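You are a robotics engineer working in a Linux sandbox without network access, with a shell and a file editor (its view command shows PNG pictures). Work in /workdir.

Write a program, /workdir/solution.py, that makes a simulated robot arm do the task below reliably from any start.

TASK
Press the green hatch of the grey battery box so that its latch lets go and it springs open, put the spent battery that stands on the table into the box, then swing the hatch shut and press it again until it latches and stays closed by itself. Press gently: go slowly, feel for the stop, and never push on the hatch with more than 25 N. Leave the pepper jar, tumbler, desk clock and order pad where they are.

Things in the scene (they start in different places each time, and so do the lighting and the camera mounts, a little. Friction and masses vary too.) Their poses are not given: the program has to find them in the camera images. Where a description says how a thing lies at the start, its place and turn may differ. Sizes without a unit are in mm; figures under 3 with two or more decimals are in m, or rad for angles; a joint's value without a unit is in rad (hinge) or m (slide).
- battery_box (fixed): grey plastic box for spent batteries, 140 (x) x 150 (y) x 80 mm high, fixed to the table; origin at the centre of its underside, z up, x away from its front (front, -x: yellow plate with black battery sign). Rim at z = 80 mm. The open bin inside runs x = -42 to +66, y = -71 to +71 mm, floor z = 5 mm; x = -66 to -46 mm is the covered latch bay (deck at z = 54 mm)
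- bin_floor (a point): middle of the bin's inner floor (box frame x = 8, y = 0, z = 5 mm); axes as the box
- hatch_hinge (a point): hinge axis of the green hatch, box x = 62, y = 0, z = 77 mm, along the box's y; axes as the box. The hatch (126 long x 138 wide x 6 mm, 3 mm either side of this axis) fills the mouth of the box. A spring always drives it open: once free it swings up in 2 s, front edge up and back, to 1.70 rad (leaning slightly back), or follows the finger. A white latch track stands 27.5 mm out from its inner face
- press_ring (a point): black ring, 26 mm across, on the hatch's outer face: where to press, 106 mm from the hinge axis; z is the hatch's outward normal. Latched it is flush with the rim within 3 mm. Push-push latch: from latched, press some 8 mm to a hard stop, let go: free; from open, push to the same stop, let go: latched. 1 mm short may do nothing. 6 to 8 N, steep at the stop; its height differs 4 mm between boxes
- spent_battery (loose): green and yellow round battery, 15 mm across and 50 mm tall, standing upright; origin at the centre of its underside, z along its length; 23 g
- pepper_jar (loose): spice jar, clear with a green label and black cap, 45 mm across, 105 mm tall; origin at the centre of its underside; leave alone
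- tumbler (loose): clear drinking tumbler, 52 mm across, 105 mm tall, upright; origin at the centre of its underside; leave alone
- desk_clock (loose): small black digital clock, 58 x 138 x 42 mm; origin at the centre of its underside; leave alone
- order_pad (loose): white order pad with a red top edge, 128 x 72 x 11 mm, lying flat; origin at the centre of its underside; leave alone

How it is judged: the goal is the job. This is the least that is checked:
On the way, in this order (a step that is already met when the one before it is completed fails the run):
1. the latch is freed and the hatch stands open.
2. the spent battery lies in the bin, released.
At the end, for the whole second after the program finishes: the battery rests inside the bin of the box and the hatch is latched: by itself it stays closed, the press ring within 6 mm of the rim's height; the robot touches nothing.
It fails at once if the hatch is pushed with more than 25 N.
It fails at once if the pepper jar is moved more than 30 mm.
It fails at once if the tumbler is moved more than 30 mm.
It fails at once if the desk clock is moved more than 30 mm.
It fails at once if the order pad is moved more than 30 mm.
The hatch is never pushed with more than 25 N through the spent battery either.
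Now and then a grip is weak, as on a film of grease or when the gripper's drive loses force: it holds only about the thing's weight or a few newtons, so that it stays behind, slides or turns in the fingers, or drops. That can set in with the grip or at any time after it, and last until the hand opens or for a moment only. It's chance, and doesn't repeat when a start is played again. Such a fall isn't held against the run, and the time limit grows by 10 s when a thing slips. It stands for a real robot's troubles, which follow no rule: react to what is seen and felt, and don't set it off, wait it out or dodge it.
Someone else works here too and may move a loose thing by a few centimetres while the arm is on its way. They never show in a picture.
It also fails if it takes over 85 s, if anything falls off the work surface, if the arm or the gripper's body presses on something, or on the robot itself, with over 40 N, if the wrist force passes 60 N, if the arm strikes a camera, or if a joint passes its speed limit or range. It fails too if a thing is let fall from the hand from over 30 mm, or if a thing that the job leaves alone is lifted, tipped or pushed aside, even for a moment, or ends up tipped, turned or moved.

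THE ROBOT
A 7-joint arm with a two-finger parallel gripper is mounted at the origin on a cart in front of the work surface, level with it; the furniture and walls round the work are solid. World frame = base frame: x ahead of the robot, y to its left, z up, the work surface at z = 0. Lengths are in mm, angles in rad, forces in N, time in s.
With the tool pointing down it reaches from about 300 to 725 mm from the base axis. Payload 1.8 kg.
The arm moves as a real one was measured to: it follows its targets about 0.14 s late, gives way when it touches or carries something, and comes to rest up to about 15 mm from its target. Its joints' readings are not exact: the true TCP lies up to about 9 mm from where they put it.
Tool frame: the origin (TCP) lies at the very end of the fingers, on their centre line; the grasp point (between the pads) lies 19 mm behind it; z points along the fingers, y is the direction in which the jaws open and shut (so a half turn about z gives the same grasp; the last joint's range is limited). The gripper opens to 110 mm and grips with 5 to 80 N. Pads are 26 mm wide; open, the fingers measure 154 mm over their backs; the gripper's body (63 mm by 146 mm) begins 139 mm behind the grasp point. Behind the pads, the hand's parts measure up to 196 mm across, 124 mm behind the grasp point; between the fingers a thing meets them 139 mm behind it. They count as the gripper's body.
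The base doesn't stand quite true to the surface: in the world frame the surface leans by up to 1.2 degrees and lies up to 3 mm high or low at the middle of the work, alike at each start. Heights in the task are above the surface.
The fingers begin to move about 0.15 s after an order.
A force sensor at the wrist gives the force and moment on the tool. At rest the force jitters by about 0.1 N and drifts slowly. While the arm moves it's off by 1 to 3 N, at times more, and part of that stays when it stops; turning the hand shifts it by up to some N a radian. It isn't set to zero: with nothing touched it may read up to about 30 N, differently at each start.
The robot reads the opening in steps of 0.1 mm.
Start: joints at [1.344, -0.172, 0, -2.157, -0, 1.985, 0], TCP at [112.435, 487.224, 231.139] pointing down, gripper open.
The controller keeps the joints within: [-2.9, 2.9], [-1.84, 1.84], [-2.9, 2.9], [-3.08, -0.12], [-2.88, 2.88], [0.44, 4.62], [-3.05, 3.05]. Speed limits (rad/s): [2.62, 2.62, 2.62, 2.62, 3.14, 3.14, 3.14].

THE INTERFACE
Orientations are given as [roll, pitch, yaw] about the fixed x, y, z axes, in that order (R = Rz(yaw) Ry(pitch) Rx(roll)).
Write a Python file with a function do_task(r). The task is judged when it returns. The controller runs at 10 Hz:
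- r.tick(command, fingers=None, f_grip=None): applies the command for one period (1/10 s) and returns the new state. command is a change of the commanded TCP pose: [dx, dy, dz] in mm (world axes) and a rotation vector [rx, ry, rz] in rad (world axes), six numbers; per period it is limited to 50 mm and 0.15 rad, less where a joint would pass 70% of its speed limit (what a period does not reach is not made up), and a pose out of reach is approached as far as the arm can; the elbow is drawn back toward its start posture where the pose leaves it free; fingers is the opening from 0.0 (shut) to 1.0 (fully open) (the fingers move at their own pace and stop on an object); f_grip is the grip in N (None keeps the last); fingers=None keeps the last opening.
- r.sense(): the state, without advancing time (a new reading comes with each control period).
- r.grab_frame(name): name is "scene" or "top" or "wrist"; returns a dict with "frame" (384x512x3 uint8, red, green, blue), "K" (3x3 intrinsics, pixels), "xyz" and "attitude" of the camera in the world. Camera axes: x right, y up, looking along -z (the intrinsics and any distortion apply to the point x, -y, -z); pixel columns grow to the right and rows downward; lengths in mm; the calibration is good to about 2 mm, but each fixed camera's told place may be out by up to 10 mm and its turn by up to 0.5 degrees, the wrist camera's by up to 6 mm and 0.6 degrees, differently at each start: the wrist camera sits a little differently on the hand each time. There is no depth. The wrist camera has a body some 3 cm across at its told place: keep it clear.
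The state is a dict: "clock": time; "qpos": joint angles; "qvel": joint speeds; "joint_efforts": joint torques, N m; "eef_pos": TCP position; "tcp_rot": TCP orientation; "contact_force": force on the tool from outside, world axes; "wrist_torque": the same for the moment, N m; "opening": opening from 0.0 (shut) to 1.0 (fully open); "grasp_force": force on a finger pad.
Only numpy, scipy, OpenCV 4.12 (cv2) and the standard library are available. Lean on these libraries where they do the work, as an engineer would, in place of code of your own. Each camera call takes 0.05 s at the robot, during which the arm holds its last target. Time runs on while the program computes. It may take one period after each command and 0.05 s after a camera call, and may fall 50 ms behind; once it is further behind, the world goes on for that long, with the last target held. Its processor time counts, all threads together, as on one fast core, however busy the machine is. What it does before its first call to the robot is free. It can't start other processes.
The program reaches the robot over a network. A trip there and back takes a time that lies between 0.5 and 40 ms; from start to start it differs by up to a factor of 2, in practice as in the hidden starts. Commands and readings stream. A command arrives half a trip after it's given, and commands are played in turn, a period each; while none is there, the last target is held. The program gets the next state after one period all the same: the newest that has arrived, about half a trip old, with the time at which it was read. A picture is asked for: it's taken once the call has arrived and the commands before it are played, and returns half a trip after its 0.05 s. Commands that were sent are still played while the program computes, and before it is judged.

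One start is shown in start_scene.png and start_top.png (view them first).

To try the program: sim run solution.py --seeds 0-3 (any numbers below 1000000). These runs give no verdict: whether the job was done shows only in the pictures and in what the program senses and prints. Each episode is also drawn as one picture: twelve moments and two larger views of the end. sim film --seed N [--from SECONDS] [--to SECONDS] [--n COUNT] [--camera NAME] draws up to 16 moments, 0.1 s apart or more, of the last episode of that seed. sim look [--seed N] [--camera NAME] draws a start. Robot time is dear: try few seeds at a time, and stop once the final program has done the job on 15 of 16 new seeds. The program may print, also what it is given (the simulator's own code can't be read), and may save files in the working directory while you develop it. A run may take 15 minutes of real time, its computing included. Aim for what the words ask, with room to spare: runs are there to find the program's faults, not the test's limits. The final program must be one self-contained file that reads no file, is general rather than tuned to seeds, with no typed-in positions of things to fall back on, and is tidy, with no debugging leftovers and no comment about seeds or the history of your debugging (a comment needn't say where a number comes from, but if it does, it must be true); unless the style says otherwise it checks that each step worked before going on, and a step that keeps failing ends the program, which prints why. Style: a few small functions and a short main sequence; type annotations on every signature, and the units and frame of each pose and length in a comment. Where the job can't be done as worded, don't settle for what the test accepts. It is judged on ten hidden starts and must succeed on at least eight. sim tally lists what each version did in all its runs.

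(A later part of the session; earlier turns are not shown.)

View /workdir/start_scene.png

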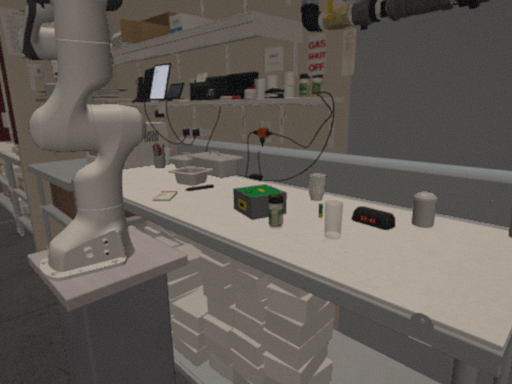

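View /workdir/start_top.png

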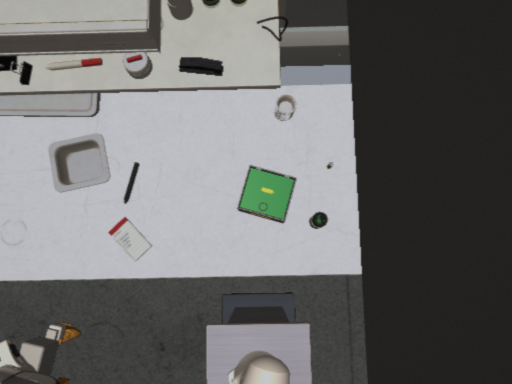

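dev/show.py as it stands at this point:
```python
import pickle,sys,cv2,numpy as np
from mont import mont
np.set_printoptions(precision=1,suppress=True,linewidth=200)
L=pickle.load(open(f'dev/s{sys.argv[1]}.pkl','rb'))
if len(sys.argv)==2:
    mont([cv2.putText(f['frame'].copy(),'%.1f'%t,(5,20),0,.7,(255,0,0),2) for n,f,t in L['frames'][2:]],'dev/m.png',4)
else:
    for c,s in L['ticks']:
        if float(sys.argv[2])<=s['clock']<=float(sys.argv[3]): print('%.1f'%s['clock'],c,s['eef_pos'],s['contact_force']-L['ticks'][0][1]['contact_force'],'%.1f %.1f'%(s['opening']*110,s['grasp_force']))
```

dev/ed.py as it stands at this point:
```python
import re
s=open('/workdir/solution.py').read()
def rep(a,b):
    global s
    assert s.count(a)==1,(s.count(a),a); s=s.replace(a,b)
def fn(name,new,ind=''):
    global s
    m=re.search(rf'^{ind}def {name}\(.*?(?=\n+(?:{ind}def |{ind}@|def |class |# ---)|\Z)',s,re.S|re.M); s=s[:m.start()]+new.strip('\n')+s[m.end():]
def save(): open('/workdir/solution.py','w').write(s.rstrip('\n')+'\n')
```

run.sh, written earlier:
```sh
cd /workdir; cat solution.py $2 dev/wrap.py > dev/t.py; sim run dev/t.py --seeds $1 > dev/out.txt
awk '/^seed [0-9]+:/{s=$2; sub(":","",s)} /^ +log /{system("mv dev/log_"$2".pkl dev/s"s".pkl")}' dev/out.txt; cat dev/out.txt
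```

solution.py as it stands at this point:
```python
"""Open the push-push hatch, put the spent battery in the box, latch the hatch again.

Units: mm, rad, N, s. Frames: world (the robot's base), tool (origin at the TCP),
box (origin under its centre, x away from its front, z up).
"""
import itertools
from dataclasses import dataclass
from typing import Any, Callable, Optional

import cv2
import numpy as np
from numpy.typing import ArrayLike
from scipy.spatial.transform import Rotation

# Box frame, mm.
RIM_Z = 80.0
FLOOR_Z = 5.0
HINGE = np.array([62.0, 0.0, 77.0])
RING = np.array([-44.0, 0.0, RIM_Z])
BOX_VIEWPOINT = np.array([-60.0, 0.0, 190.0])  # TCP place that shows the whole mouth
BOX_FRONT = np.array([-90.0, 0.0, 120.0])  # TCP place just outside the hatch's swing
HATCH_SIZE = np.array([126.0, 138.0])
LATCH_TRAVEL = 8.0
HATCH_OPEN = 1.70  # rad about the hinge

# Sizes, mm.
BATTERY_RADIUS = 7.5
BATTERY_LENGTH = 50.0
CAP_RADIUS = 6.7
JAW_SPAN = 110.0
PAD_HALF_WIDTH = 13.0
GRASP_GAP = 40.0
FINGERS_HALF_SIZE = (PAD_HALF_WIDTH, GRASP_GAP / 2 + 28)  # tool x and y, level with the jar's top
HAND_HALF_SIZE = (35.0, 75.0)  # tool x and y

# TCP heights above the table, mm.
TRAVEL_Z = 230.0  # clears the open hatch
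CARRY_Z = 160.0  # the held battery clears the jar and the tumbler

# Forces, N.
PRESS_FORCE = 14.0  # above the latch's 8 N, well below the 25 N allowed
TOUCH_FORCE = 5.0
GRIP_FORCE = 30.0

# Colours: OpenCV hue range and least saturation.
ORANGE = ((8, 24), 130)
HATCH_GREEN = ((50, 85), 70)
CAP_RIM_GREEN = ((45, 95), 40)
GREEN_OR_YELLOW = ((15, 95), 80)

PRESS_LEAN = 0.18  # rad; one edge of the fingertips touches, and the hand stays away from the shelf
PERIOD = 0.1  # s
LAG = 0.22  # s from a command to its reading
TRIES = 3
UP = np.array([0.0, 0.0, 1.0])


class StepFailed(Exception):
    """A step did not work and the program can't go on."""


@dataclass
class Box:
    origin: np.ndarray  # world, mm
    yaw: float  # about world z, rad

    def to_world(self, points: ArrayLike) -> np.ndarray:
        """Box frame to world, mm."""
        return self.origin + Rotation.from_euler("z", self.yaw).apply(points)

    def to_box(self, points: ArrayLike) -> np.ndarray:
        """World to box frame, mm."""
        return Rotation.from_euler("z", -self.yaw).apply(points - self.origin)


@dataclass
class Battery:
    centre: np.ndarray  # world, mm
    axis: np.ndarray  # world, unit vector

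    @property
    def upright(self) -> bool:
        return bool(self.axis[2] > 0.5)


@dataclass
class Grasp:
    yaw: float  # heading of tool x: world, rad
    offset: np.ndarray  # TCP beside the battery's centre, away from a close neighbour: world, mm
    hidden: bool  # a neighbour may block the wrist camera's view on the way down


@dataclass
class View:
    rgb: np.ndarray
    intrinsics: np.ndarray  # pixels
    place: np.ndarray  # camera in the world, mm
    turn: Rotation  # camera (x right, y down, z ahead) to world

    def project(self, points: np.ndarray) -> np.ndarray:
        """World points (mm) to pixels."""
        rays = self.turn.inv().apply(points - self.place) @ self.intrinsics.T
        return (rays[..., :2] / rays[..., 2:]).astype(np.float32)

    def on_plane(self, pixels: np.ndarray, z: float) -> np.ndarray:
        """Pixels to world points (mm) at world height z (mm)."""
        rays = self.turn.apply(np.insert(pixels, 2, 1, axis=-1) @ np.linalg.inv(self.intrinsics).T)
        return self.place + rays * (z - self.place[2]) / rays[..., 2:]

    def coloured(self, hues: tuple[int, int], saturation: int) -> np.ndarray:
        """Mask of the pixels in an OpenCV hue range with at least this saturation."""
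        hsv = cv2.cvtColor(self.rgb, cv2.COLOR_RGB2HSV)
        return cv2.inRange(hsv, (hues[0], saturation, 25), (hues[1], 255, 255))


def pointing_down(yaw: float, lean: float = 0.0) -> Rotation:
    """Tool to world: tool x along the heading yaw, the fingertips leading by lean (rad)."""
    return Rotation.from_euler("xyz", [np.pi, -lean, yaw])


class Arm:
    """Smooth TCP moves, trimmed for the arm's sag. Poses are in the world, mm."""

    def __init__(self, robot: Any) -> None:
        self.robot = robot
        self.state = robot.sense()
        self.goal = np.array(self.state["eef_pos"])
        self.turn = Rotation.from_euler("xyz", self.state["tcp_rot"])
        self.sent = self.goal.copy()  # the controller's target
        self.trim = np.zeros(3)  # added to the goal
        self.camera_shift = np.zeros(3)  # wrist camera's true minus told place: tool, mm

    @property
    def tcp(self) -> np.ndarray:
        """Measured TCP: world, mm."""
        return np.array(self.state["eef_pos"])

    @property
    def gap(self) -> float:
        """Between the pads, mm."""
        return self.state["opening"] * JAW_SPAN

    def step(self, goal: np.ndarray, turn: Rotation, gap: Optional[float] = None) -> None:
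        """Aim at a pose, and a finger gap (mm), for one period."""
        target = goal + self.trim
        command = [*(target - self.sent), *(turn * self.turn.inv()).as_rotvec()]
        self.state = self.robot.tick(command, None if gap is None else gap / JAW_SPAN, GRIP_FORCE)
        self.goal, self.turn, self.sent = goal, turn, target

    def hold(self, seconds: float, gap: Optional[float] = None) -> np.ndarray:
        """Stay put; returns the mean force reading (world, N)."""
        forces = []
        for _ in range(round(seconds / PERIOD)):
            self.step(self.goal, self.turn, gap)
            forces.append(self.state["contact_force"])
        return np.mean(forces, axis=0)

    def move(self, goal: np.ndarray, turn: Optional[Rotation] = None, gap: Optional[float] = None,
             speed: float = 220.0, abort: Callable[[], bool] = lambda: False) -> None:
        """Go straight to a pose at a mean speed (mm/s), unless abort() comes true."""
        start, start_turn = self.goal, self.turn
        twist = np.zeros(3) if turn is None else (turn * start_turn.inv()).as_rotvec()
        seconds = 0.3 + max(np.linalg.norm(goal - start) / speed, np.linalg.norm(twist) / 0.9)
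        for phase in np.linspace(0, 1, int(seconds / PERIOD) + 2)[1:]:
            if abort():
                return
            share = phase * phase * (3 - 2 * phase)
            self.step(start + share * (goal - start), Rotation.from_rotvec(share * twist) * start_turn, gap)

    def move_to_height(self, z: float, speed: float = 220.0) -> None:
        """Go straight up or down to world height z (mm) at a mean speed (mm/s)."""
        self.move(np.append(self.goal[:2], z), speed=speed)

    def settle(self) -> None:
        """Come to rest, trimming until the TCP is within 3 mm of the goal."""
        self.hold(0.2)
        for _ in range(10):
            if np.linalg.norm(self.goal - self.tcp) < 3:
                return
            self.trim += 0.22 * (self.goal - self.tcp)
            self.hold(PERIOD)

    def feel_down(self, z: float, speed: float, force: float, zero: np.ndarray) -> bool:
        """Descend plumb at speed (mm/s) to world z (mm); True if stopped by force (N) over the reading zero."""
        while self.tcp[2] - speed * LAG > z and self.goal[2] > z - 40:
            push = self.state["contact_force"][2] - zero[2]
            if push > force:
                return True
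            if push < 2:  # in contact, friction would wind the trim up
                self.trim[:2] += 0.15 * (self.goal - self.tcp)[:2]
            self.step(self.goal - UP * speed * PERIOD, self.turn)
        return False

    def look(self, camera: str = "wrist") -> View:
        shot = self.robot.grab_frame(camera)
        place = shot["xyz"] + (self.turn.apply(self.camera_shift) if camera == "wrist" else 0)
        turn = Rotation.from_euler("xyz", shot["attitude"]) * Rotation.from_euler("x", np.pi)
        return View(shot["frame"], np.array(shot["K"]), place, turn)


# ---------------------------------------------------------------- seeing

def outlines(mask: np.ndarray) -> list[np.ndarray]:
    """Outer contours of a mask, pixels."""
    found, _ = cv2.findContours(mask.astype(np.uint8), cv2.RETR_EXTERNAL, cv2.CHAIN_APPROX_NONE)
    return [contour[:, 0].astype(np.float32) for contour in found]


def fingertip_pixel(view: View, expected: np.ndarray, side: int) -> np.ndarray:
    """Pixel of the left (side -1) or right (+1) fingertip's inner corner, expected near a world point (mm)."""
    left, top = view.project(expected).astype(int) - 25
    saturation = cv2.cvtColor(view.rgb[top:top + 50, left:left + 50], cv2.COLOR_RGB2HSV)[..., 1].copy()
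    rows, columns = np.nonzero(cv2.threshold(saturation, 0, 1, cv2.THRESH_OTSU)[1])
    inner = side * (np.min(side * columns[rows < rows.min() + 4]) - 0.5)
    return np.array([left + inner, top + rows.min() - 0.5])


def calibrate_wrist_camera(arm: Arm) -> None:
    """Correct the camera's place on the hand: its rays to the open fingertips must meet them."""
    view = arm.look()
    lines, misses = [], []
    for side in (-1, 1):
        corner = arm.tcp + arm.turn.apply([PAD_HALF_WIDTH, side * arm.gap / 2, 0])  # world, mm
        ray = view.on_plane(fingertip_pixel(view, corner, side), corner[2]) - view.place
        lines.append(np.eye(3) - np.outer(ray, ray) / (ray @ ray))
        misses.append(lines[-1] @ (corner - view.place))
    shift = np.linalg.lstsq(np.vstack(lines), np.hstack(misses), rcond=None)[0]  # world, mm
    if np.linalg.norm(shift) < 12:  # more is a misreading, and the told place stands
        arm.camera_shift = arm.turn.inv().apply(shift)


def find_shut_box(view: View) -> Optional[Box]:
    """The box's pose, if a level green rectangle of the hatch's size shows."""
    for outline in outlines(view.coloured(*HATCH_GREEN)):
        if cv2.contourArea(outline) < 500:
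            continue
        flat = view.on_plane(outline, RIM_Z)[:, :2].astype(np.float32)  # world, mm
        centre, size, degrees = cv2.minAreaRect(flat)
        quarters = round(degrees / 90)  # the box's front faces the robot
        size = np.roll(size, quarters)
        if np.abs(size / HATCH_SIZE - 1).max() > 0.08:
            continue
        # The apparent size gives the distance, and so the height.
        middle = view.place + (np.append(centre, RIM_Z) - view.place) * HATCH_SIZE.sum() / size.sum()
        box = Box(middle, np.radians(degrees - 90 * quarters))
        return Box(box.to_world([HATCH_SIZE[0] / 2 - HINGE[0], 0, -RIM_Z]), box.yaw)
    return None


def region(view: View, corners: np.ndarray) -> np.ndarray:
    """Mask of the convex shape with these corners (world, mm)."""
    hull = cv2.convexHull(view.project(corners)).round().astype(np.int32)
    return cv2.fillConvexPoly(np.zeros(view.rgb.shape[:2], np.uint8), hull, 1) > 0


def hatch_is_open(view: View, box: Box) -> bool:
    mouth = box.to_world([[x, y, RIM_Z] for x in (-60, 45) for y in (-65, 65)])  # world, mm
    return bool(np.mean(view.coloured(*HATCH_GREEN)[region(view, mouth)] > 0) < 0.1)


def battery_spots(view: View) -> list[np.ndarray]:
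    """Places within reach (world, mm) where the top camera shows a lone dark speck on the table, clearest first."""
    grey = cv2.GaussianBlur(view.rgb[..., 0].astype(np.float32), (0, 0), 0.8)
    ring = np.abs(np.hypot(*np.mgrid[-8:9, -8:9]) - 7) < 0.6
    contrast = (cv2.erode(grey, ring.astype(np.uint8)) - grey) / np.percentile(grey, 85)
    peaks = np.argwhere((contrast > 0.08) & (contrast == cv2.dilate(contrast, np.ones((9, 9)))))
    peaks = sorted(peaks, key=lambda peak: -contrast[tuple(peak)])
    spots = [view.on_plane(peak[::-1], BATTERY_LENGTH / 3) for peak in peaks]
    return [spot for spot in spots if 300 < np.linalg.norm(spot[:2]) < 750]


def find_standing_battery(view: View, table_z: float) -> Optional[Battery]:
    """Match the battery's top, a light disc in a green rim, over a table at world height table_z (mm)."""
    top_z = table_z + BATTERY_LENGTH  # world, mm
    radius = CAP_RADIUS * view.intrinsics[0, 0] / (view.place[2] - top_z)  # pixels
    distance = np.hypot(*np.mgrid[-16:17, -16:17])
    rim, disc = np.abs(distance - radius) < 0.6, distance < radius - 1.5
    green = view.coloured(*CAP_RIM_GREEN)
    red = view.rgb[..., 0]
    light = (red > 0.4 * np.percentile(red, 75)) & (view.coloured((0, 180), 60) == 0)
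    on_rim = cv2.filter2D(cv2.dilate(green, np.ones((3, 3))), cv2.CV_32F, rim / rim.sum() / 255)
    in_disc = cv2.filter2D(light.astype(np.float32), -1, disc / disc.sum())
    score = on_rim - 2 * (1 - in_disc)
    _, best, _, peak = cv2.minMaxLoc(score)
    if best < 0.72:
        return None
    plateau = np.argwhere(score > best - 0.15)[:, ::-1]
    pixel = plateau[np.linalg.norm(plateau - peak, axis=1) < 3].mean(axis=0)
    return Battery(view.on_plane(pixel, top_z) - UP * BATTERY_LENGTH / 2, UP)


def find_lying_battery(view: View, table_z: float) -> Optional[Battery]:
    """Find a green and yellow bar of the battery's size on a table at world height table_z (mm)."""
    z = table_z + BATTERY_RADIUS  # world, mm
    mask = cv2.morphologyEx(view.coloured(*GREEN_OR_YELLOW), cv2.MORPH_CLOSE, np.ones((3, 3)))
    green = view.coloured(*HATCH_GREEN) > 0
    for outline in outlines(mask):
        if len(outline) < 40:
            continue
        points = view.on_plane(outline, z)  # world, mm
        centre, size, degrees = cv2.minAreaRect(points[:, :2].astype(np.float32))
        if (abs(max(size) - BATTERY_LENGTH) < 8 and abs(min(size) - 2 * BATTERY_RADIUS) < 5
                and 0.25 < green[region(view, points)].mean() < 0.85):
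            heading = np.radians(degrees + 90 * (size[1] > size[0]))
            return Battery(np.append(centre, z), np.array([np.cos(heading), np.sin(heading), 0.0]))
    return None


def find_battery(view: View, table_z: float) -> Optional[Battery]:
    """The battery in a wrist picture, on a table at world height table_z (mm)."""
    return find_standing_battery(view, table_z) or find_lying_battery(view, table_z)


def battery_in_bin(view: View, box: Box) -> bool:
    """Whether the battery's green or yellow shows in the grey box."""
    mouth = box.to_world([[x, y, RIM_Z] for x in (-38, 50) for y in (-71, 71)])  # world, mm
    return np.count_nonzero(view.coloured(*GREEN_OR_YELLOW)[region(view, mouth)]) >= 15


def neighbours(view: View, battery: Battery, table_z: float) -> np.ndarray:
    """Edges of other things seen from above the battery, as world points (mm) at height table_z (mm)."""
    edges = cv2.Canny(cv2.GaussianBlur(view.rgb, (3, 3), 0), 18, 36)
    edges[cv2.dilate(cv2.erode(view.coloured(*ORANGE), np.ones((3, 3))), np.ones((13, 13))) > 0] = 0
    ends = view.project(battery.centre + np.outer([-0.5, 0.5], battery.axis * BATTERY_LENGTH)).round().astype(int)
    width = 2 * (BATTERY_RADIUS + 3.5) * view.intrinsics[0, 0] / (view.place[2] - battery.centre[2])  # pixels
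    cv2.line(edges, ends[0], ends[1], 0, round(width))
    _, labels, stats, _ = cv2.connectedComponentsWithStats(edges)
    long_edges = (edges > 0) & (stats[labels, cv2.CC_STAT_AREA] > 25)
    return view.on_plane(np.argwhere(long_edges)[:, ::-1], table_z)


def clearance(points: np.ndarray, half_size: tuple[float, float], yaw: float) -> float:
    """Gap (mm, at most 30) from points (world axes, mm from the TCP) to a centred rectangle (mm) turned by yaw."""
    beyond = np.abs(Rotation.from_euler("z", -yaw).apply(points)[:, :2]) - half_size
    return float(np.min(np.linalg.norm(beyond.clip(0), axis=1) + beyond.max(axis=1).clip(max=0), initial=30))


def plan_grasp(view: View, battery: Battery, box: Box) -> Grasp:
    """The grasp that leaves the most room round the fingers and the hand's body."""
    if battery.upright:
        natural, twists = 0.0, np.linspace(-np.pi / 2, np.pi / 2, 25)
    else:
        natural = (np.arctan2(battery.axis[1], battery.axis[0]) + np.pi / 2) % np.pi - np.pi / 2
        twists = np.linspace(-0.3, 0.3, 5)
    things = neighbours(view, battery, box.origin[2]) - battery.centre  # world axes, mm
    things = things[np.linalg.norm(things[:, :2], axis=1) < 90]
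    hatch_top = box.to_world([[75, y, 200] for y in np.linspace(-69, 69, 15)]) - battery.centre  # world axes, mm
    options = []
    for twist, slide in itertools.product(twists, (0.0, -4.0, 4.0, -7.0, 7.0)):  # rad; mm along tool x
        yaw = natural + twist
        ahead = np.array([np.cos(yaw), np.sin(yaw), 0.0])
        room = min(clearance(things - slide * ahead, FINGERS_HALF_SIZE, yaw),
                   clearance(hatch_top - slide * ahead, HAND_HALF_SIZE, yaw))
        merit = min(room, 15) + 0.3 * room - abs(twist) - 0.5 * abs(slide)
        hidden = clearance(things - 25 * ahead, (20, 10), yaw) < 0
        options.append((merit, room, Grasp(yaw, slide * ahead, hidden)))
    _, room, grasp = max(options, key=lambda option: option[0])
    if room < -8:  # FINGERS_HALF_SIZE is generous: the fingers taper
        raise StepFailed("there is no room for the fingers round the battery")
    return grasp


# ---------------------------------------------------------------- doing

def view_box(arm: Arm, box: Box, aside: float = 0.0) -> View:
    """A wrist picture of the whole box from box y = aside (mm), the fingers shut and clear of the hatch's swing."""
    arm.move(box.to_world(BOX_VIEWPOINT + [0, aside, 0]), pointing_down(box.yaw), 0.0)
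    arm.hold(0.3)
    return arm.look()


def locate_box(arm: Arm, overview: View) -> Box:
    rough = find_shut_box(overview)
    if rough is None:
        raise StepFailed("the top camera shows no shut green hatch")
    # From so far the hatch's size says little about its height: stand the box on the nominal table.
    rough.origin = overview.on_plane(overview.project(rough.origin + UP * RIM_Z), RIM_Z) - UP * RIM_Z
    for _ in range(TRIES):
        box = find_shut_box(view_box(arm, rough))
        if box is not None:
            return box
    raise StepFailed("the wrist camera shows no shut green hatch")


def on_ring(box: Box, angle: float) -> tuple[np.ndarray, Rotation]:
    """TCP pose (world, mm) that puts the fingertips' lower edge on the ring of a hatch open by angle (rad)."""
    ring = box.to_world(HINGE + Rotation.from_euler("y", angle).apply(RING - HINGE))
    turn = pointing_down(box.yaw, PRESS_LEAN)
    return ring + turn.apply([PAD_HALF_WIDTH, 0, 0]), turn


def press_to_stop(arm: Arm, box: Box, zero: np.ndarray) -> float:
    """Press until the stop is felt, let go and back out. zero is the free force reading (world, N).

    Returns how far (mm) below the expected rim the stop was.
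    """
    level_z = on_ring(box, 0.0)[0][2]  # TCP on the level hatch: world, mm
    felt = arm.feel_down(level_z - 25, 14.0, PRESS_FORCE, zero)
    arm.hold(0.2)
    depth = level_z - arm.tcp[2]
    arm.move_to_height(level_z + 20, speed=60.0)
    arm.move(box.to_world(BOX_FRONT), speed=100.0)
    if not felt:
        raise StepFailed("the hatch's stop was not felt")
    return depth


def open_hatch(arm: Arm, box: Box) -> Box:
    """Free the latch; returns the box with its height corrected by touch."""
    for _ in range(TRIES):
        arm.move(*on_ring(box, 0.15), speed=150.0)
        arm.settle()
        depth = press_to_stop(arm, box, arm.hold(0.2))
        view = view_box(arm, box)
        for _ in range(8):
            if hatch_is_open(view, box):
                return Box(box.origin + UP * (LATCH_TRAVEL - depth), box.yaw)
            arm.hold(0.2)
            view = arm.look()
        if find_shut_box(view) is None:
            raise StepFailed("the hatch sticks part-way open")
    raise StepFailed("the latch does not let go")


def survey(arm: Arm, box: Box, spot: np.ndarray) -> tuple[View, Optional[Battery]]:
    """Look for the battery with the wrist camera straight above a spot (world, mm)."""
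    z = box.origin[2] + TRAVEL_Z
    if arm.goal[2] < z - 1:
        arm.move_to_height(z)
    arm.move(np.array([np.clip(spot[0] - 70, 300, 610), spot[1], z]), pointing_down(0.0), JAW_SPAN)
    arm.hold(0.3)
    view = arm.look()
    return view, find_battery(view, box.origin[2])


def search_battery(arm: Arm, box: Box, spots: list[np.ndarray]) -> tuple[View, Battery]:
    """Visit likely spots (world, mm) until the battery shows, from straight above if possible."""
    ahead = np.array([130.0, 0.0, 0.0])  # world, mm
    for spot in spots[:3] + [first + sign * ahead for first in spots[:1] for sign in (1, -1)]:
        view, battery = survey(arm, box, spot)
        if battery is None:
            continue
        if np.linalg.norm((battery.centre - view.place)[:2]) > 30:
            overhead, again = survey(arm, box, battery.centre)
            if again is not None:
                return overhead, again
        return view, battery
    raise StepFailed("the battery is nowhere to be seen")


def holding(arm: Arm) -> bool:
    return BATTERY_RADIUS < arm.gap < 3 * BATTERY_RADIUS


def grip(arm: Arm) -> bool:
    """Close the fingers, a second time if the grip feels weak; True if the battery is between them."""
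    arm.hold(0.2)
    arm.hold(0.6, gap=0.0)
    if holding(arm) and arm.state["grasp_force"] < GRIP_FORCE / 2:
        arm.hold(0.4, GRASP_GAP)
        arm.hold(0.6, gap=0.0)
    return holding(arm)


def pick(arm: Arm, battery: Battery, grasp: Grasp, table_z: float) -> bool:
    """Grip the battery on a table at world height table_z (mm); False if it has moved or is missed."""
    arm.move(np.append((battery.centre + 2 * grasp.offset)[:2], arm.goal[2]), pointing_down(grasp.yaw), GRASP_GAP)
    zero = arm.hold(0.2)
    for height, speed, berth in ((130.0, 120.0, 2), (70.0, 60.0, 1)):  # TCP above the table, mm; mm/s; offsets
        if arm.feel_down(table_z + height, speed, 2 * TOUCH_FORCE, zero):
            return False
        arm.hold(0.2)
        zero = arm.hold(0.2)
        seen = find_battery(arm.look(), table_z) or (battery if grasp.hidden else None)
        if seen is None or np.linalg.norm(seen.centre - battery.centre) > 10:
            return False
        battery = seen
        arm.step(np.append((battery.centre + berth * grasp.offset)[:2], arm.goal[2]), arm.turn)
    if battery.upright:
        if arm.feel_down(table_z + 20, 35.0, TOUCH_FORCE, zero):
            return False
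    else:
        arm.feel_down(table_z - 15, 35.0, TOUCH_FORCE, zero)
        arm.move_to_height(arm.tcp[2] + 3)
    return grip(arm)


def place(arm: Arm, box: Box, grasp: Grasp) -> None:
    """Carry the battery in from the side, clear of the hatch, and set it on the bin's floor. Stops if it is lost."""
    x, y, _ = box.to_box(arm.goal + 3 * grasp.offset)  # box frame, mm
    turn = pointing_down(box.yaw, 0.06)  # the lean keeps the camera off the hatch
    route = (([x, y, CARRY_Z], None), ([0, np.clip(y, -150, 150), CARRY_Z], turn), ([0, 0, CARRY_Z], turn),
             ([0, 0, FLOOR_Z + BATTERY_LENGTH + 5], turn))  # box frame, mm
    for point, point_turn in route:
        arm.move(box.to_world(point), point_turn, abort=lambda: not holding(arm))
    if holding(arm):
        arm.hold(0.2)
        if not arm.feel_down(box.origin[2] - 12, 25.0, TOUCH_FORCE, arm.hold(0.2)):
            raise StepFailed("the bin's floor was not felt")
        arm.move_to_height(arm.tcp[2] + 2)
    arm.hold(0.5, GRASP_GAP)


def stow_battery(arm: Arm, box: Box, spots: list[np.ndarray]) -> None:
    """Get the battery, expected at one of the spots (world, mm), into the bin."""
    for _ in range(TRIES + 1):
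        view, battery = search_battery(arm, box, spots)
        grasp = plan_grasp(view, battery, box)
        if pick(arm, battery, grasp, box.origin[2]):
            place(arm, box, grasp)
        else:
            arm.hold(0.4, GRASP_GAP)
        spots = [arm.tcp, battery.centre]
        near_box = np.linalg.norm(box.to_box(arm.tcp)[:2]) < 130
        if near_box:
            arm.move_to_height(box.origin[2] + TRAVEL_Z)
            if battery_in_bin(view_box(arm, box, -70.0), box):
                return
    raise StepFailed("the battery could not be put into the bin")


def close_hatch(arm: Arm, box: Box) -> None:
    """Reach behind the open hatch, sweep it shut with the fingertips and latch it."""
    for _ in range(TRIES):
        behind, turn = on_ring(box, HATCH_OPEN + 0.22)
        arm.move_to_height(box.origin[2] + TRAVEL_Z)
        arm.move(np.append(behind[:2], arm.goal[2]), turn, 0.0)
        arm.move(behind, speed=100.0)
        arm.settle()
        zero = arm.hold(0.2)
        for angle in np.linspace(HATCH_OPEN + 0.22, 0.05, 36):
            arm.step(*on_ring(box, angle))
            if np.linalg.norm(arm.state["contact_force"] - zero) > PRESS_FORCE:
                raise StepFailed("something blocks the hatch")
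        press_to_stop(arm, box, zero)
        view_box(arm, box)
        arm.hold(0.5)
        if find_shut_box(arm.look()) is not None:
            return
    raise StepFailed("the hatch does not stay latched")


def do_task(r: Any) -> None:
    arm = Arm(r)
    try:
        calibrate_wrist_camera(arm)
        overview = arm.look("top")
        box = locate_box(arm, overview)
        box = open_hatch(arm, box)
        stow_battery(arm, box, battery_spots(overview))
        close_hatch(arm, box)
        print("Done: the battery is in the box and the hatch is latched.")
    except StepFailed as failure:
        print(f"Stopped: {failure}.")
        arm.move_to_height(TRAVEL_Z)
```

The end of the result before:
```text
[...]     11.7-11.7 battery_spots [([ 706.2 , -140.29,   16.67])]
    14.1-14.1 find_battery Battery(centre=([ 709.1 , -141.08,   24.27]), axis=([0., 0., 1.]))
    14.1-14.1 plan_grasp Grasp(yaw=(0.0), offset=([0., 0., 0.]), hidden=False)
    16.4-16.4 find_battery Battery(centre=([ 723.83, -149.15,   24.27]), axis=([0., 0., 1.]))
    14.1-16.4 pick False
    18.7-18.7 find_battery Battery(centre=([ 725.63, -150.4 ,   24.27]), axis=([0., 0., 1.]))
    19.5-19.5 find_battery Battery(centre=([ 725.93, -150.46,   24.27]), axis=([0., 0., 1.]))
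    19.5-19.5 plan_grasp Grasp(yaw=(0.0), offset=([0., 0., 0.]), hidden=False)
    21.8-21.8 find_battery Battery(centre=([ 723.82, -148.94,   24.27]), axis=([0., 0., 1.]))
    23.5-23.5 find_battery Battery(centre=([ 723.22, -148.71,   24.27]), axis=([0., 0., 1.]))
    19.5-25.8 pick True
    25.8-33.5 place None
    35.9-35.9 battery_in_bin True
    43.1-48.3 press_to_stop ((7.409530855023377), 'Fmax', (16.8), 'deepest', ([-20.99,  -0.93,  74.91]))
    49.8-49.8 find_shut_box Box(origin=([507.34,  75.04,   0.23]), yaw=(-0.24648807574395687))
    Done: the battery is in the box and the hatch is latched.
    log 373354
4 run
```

```bash
cd /workdir; sim film --seed 28 --from 35 --to 43 --n 12 --camera scene; sim film --seed 18 --from 29 --to 35 --n 12 --camera wrist; python3 dev/show.py 28 35 40 | awk 'NR%2'; ls -t pics | head -2; cp pics/$(ls -t pics | sed -n 1p) dev/m.png;  cp pics/$(ls -t pics | sed -n 2p) dev/m2.png
```

View /workdir/dev/m.png

View /workdir/dev/m2.png

```text
picture: /workdir/pics/part_0_28.png
picture: /workdir/pics/part_1_18.png
35.0 [568.5 130.4 238.1] [572.2 128.1 218.7] [ 0.2  0.  -1.1] 0.5 0.0
35.2 [582.4 131.8 238.1] [574.7 128.6 233.2] [ 0.3 -0.1  1.2] 0.5 0.0
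35.4 [616.9 135.4 238.1] [584.2 130.9 237.6] [-0.7 -0.5  0.4] 0.5 0.0
35.6 [661.8 140.1 238.1] [616.2 138.  239.4] [-0.7  1.5  0.9] 0.5 0.0
35.8 [706.6 144.8 238.1] [660.5 144.  237.5] [-1.3  0.8 -0.6] 0.5 0.0
36.0 [741.2 148.4 238.1] [704.5 149.1 234.9] [ 0.4  2.4 -0.5] 0.5 0.0
36.2 [755.  149.9 238.1] [737.6 152.6 232.4] [ 1.3 -1.4 -0.5] 0.5 0.0
36.4 [755.  149.9 231.5] [747.3 153.8 229.9] [-4.2 -0.   1.5] 0.5 0.0
36.6 [755.  149.9 216.4] [746.8 153.7 227.8] [-4.9 -0.3  2.6] 0.5 0.0
36.8 [755.  149.9 199.5] [746.8 153.8 214.9] [-3.1  0.4  1.1] 0.5 0.0
37.0 [755.  149.9 187.8] [750.4 154.8 194.1] [-2.5  0.   0.5] 0.5 0.0
37.2 [755.  149.9 186. ] [752.2 154.3 182.6] [-0.5 -0.4 -0.9] 0.5 0.0
37.4 [755.5 148.3 185.2] [752.4 154.1 182. ] [-1.1  0.2  0.1] 0.5 0.0
37.6 [756.6 145.1 183.6] [752.5 153.3 181.9] [-2.6  0.6  0.2] 0.5 0.0
37.8 [757.7 142.4 182. ] [752.3 151.5 181.2] [-3.1  0.7  1. ] 0.5 0.0
38.0 [759.  140.5 180.9] [752.1 149.3 180.1] [-3.2  0.9 -0.2] 0.5 0.0
38.2 [760.2 139.7 180.2] [752.  147.7 179.4] [-3.7  1.  -0.2] 0.5 0.0
38.4 [760.9 139.5 180. ] [752.  147.6 179.3] [-4.1  1.   0.3] 0.5 0.0
38.6 [760.9 139.5 180. ] [752.  147.5 179.3] [-3.8  1.   0.7] 0.5 0.0
38.8 [750.6 142.4 183.6] [752.2 147.6 178.9] [-3.6 -0.1  1. ] 0.5 0.0
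39.0 [739.9 145.4 186. ] [752.7 147.9 177.8] [0.4 0.5 0.3] 0.5 0.0
39.2 [729.1 148.5 187.3] [746.1 148.7 179. ] [ 0.1 -0.5  0.1] 0.5 0.0
39.4 [718.2 151.7 187.3] [735.7 152.3 181.4] [ 1.4 -0.5 -1.3] 0.5 0.6
39.6 [707.4 154.7 186.1] [727.9 154.5 181.9] [ 2.  -0.4  1. ] 0.5 0.9
39.8 [696.7 157.8 183.8] [718.9 157.1 182.1] [ 2.4 -0.1  1.6] 0.5 1.1
part_1_18.png
part_0_28.png
```

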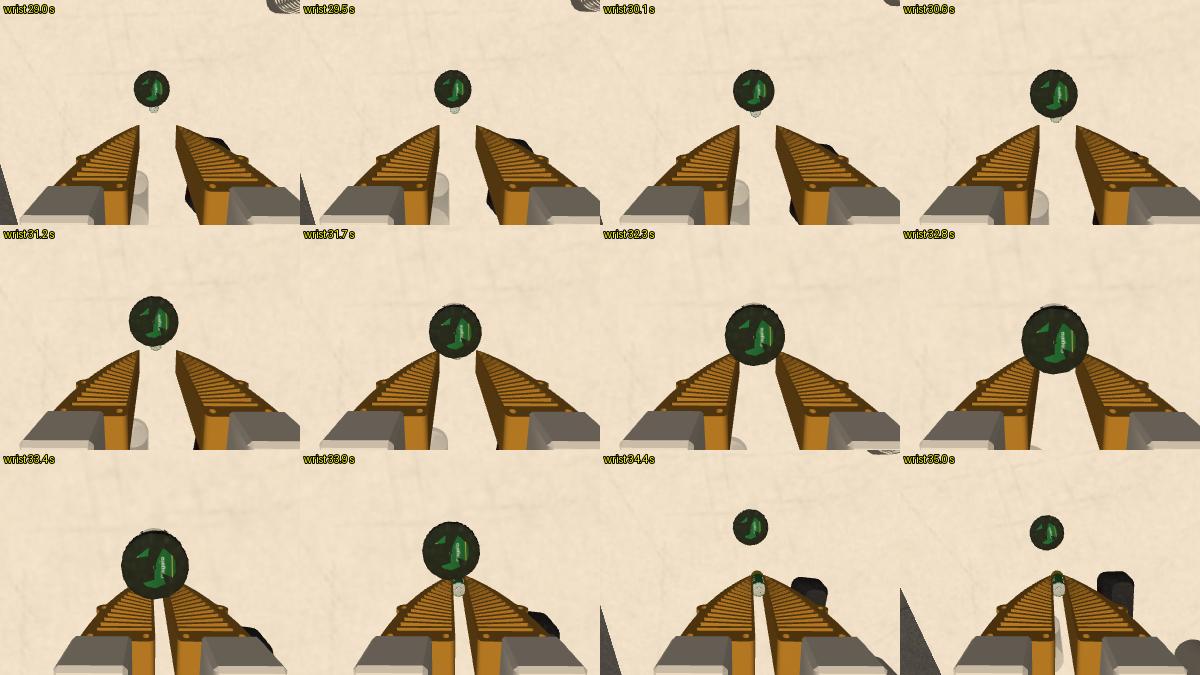

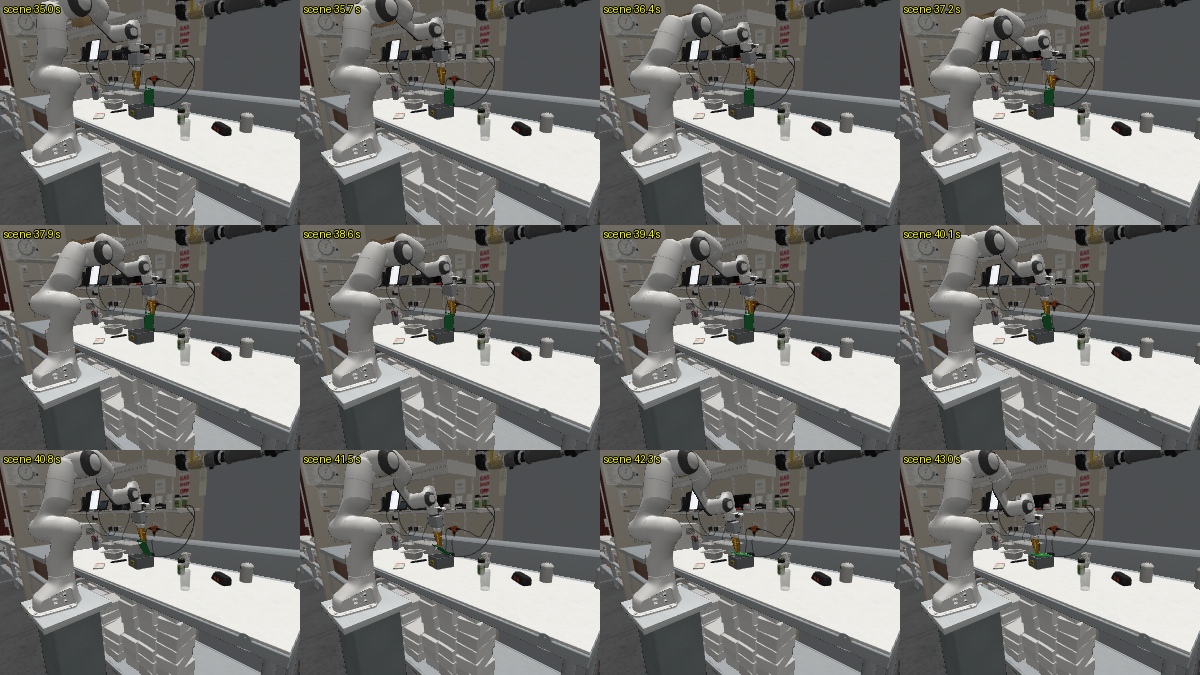

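```bash
cd /workdir/dev; python3 - <<'E'
from ed import *
import ed
rep("PRESS_LEAN = 0.18  # rad; one edge of the fingertips touches, and the hand stays away from the shelf","PRESS_LEAN = 0.18  # rad, so that always the same edge of the fingertips touches the hatch")
rep("pointing_down(box.yaw, PRESS_LEAN)","pointing_down(box.yaw, PRESS_LEAN + 0.16 * angle)  # more lean keeps the hand back from the shelf")
ed.s=ed.s.replace("HATCH_OPEN + 0.22","BEHIND_HATCH")
rep("HATCH_OPEN = 1.70  # rad about the hinge","BEHIND_HATCH = 1.95  # rad about the hinge; the hatch opens to 1.70")
rep("    offset: np.ndarray  # TCP","    lean: float  # rad, as in pointing_down\n    offset: np.ndarray  # TCP")
rep("    options = []\n","    lean = float(np.clip((battery.centre[0] - 640) / 300, 0, 0.3))  # far out, keep the hand back from the shelf\n    options = []\n")
rep("""        room = min(clearance(things - slide * ahead, FINGERS_HALF_SIZE, yaw),
                   clearance(hatch_top - slide * ahead, HAND_HALF_SIZE, yaw))
""","""        room = min(clearance(things - (slide - 42 * lean) * ahead, FINGERS_HALF_SIZE + [42 * lean, 0], yaw),
                   clearance(hatch_top - (slide - 160 * lean) * ahead, HAND_HALF_SIZE, yaw))
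""")
rep("FINGERS_HALF_SIZE = (PAD_HALF_WIDTH, GRASP_GAP / 2 + 28)","FINGERS_HALF_SIZE = np.array([PAD_HALF_WIDTH, GRASP_GAP / 2 + 28])")
rep("(35.0, 75.0)","np.array([35.0, 75.0])")
rep("half_size: tuple[float, float]","half_size: ArrayLike")
rep("things - 25 * ahead, (20, 10)","things - 15 * ahead, (11, 10)")
rep("Grasp(yaw, slide","Grasp(yaw, lean, slide")
rep("""    arm.move(np.append((battery.centre + 2 * grasp.offset)[:2], arm.goal[2]), pointing_down(grasp.yaw), GRASP_GAP)
""","""    above = np.append((battery.centre + 2 * grasp.offset)[:2], arm.goal[2])  # world, mm
    arm.move(above, pointing_down(grasp.yaw, grasp.lean), GRASP_GAP)
""")
rep("pointing_down(box.yaw, 0.06)  # the lean","pointing_down(box.yaw, grasp.lean + 0.06)  # the extra lean")
rep("    for _ in range(TRIES + 1):","    for attempt in range(TRIES + 1):")
rep("        if pick(arm","        if attempt > 0 and np.linalg.norm(battery.centre - spots[-1]) < 3:\n            grasp.hidden = True  # it has not moved, so it may just be hard to see from close by\n        if pick(arm")
rep("# a neighbour may block the wrist camera's view on the way down","# the wrist camera may lose sight of the battery on the way down")
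save()
E
cat > drop.py <<'E'

# test harness: let go of the battery once, early in the carry
_step=Arm.step
def _s(self,goal,turn,gap=None):
    if holding(self) and self.state['grasp_force']>5 and not getattr(self,'dropped',0) and self.tcp[2]>140:
        self.n=getattr(self,'n',0)+1
        if self.n>int(abs(self.camera_shift[0])*100)%9: self.dropped=1; _step(self,goal,turn,25.); _step(self,goal,turn,25.); gap=0.
    _step(self,goal,turn,gap)
Arm.step=_s
E
cd ..; bash dev/run.sh 28,2,3,5 dev/drop.py | grep -v -e drawn -e calib -e spots -e is_open; python3 dev/show.py 28
```

View /workdir/dev/m.png

```text
seed 28: ran (62.13 s)
  peaks (forces smoothed over 0.04 s; joint_speed as a share of its limit): {'wrist_N': 16.83, 'joint_speed': 0.35}
  printed:
    0.0-0.0 find_shut_box Box(origin=([634.6 , 184.14,  10.21]), yaw=(-0.2705936783508091))
    3.2-3.2 find_shut_box Box(origin=([645.47, 178.07,   0.45]), yaw=(-0.27843642144498343))
    5.6-12.1 press_to_stop ((7.879038484687541), 'Fmax', (17.0), 'deepest', ([-30.2 ,  -0.53,  74.44]))
    16.5-16.5 find_battery Battery(centre=([ 451.58, -259.77,   25.57]), axis=([0., 0., 1.]))
    16.5-16.5 plan_grasp Grasp(yaw=(-0.39269908169872414), lean=0.0, offset=([ 0., -0.,  0.]), hidden=False)
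    18.9-18.9 find_battery Battery(centre=([ 449.91, -258.91,   25.57]), axis=([0., 0., 1.]))
    20.4-20.4 find_battery Battery(centre=([ 448.93, -258.67,   25.57]), axis=([0., 0., 1.]))
    16.5-22.9 pick True
    22.9-24.7 place None
    26.5-26.5 find_battery Battery(centre=([ 486.32, -286.55,    8.07]), axis=([-0.74,  0.68,  0.  ]))
    27.4-27.4 find_battery Battery(centre=([ 485.69, -285.99,    8.07]), axis=([-0.73,  0.68,  0.  ]))
    27.4-27.4 plan_grasp Grasp(yaw=(-1.0480190996015322), lean=0.0, offset=([-3.5 ,  6.07, -0.  ]), hidden=True)
    30.5-30.5 find_battery Battery(centre=([ 482.64, -284.33,    8.07]), axis=([-0.74,  0.67,  0.  ]))
    32.0-32.0 find_battery Battery(centre=([ 482.14, -283.59,    8.07]), axis=([-0.74,  0.67,  0.  ]))
    27.4-35.5 pick True
    35.5-44.0 place None
    46.5-46.5 battery_in_bin True
    53.6-59.2 press_to_stop ((7.572123012346751), 'Fmax', (15.7), 'deepest', ([-23.6 ,   1.94,  74.75]))
    60.8-60.8 find_shut_box Box(origin=([645.7 , 177.67,   0.24]), yaw=(-0.27854427946913163))
    Done: the battery is in the box and the hatch is latched.
    log 355471
seed 2: ran (63.7 s)
  peaks (forces smoothed over 0.04 s; joint_speed as a share of its limit): {'wrist_N': 16.44, 'joint_speed': 0.32}; upsets: ['spent_battery was moved 19 mm at 15.6 s']
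  printed:
    0.0-0.0 find_shut_box Box(origin=([508.47,  75.21,  15.88]), yaw=(-0.2431012006276486))
    3.1-3.1 find_shut_box Box(origin=([507.35,  75.29,   0.5 ]), yaw=(-0.250473629473315))
    5.0-10.7 press_to_stop ((9.08241052794618), 'Fmax', (16.9), 'deepest', ([-28.39,  -0.07,  73.23]))
    14.1-14.1 find_battery Battery(centre=([ 709.02, -141.14,   24.42]), axis=([0., 0., 1.]))
    14.1-14.1 plan_grasp Grasp(yaw=(0.0), lean=0.23007966329847668, offset=([0., 0., 0.]), hidden=False)
    16.4-16.4 find_battery Battery(centre=([ 724.61, -149.16,   24.42]), axis=([0., 0., 1.]))
    14.1-16.4 pick False
    18.7-18.7 find_battery Battery(centre=([ 725.94, -150.4 ,   24.42]), axis=([0., 0., 1.]))
    19.5-19.5 find_battery Battery(centre=([ 725.81, -150.54,   24.42]), axis=([0., 0., 1.]))
    19.5-19.5 plan_grasp Grasp(yaw=(0.0), lean=0.28601905521230264, offset=([0., 0., 0.]), hidden=False)
    21.8-21.8 find_battery Battery(centre=([ 724.54, -149.31,   24.42]), axis=([0., 0., 1.]))
    23.4-23.4 find_battery Battery(centre=([ 724.07, -149.39,   24.42]), axis=([0., 0., 1.]))
    19.5-25.8 pick True
    25.8-28.1 place None
    29.8-29.8 find_battery Battery(centre=([624.94, -78.77,   6.92]), axis=([-0.46,  0.89,  0.  ]))
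    30.8-30.8 find_battery Battery(centre=([625.37, -79.59,   6.92]), axis=([-0.46,  0.89,  0.  ]))
    30.8-30.8 plan_grasp Grasp(yaw=(-1.0979983809647815), lean=0.0, offset=([ 0., -0.,  0.]), hidden=False)
    33.8-33.8 find_battery Battery(centre=([623.03, -77.36,   6.92]), axis=([-0.47,  0.88,  0.  ]))
    35.5-35.5 find_battery Battery(centre=([622.42, -76.65,   6.92]), axis=([-0.47,  0.88,  0.  ]))
    30.8-38.9 pick True
    38.9-46.6 place None
    49.1-49.1 battery_in_bin True
    55.7-60.8 press_to_stop ((7.5058448679261005), 'Fmax', (16.0), 'deepest', ([-21.85,  -0.3 ,  74.82]))
    62.4-62.4 find_shut_box Box(origin=([507.52,  75.21,   0.46]), yaw=(-0.2506359491417553))
    Done: the battery is in the box and the hatch is latched.
    log 373354
seed 3: ran (58.33 s)
  peaks (forces smoothed over 0.04 s; joint_speed as a share of its limit): {'wrist_N': 16.1, 'joint_speed': 0.35}; upsets: ['spent_battery was moved 25 mm at 4.2 s']
  printed:
    0.0-0.0 find_shut_box Box(origin=([538.55, -36.14,  14.64]), yaw=(0.05337693461894195))
    3.7-3.7 find_shut_box Box(origin=([545.29, -26.95,   0.64]), yaw=(0.05053139276727352))
    5.3-10.7 press_to_stop ((7.040854014788877), 'Fmax', (16.5), 'deepest', ([-28.92,  -0.09,  75.28]))
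    13.9-13.9 find_battery Battery(centre=([ 642.4 , -206.06,   26.6 ]), axis=([0., 0., 1.]))
    13.9-13.9 plan_grasp Grasp(yaw=(0.0), lean=0.00800073562243559, offset=([0., 0., 0.]), hidden=False)
    16.1-16.1 find_battery Battery(centre=([ 642.23, -206.15,   26.6 ]), axis=([0., 0., 1.]))
    17.6-17.6 find_battery Battery(centre=([ 641.89, -206.09,   26.6 ]), axis=([0., 0., 1.]))
    13.9-20.1 pick True
    20.1-21.9 place None
    23.5-23.5 find_battery Battery(centre=([ 669.95, -260.79,    9.1 ]), axis=([-0.41,  0.91,  0.  ]))
    24.4-24.4 find_battery Battery(centre=([ 669.36, -260.08,    9.1 ]), axis=([-0.42,  0.91,  0.  ]))
    24.4-24.4 plan_grasp Grasp(yaw=(-1.1418895394162139), lean=0.09787211100260416, offset=([ 0., -0.,  0.]), hidden=False)
    27.5-27.5 find_battery Battery(centre=([ 669.07, -259.03,    9.1 ]), axis=([-0.41,  0.91,  0.  ]))
    29.0-29.0 find_battery Battery(centre=([ 668.43, -258.76,    9.1 ]), axis=([-0.4 ,  0.92,  0.  ]))
    24.4-32.6 pick True
    32.6-40.8 place None
    43.3-43.3 battery_in_bin True
    50.2-55.4 press_to_stop ((7.612613680826115), 'Fmax', (15.8), 'deepest', ([-22.66,  -0.5 ,  74.71]))
    57.0-57.0 find_shut_box Box(origin=([545.14, -27.23,   1.34]), yaw=(0.05046405640358654))
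    Done: the battery is in the box and the hatch is latched.
    log 388111
seed 5: ran (58.14 s)
  peaks (forces smoothed over 0.04 s; joint_speed as a share of its limit): {'wrist_N': 16.69, 'joint_speed': 0.33}
  printed:
    0.0-0.0 find_shut_box Box(origin=([488.47,  68.04,   8.46]), yaw=(-0.13484530021258162))
    3.1-3.1 find_shut_box Box(origin=([494.28,  70.52,   0.75]), yaw=(-0.13097532767453296))
    5.0-10.6 press_to_stop ((8.532053314004528), 'Fmax', (16.9), 'deepest', ([-28.27,  -0.69,  73.79]))
    14.0-14.0 find_battery Battery(centre=([ 554.06, -203.72,   25.22]), axis=([0., 0., 1.]))
    14.0-14.0 plan_grasp Grasp(yaw=(0.0), lean=0.0, offset=([0., 0., 0.]), hidden=False)
    16.2-16.2 find_battery Battery(centre=([ 552.77, -202.63,   25.22]), axis=([0., 0., 1.]))
    17.8-17.8 find_battery Battery(centre=([ 552.05, -202.58,   25.22]), axis=([0., 0., 1.]))
    14.0-20.2 pick True
    20.2-22.0 place None
    23.6-23.6 find_battery Battery(centre=([ 585.51, -255.29,    7.72]), axis=([-0.46,  0.89,  0.  ]))
    24.5-24.5 find_battery Battery(centre=([ 584.91, -253.71,    7.72]), axis=([-0.46,  0.89,  0.  ]))
    24.5-24.5 plan_grasp Grasp(yaw=(-1.0958724460455986), lean=0.0, offset=([ 0., -0.,  0.]), hidden=False)
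    27.6-27.6 find_battery Battery(centre=([ 583.47, -251.84,    7.72]), axis=([-0.45,  0.89,  0.  ]))
    29.2-29.2 find_battery Battery(centre=([ 582.85, -251.52,    7.72]), axis=([-0.45,  0.89,  0.  ]))
    24.5-32.6 pick True
    32.6-40.8 place None
    43.3-43.3 battery_in_bin True
    50.0-55.2 press_to_stop ((9.660614487667544), 'Fmax', (16.2), 'deepest', ([-25.44,  -3.59,  72.66]))
    56.8-56.8 find_shut_box Box(origin=([494.59,  70.5 ,   0.34]), yaw=(-0.13230903874844466))
    Done: the battery is in the box and the hatch is latched.
    log 360897
4 run
```

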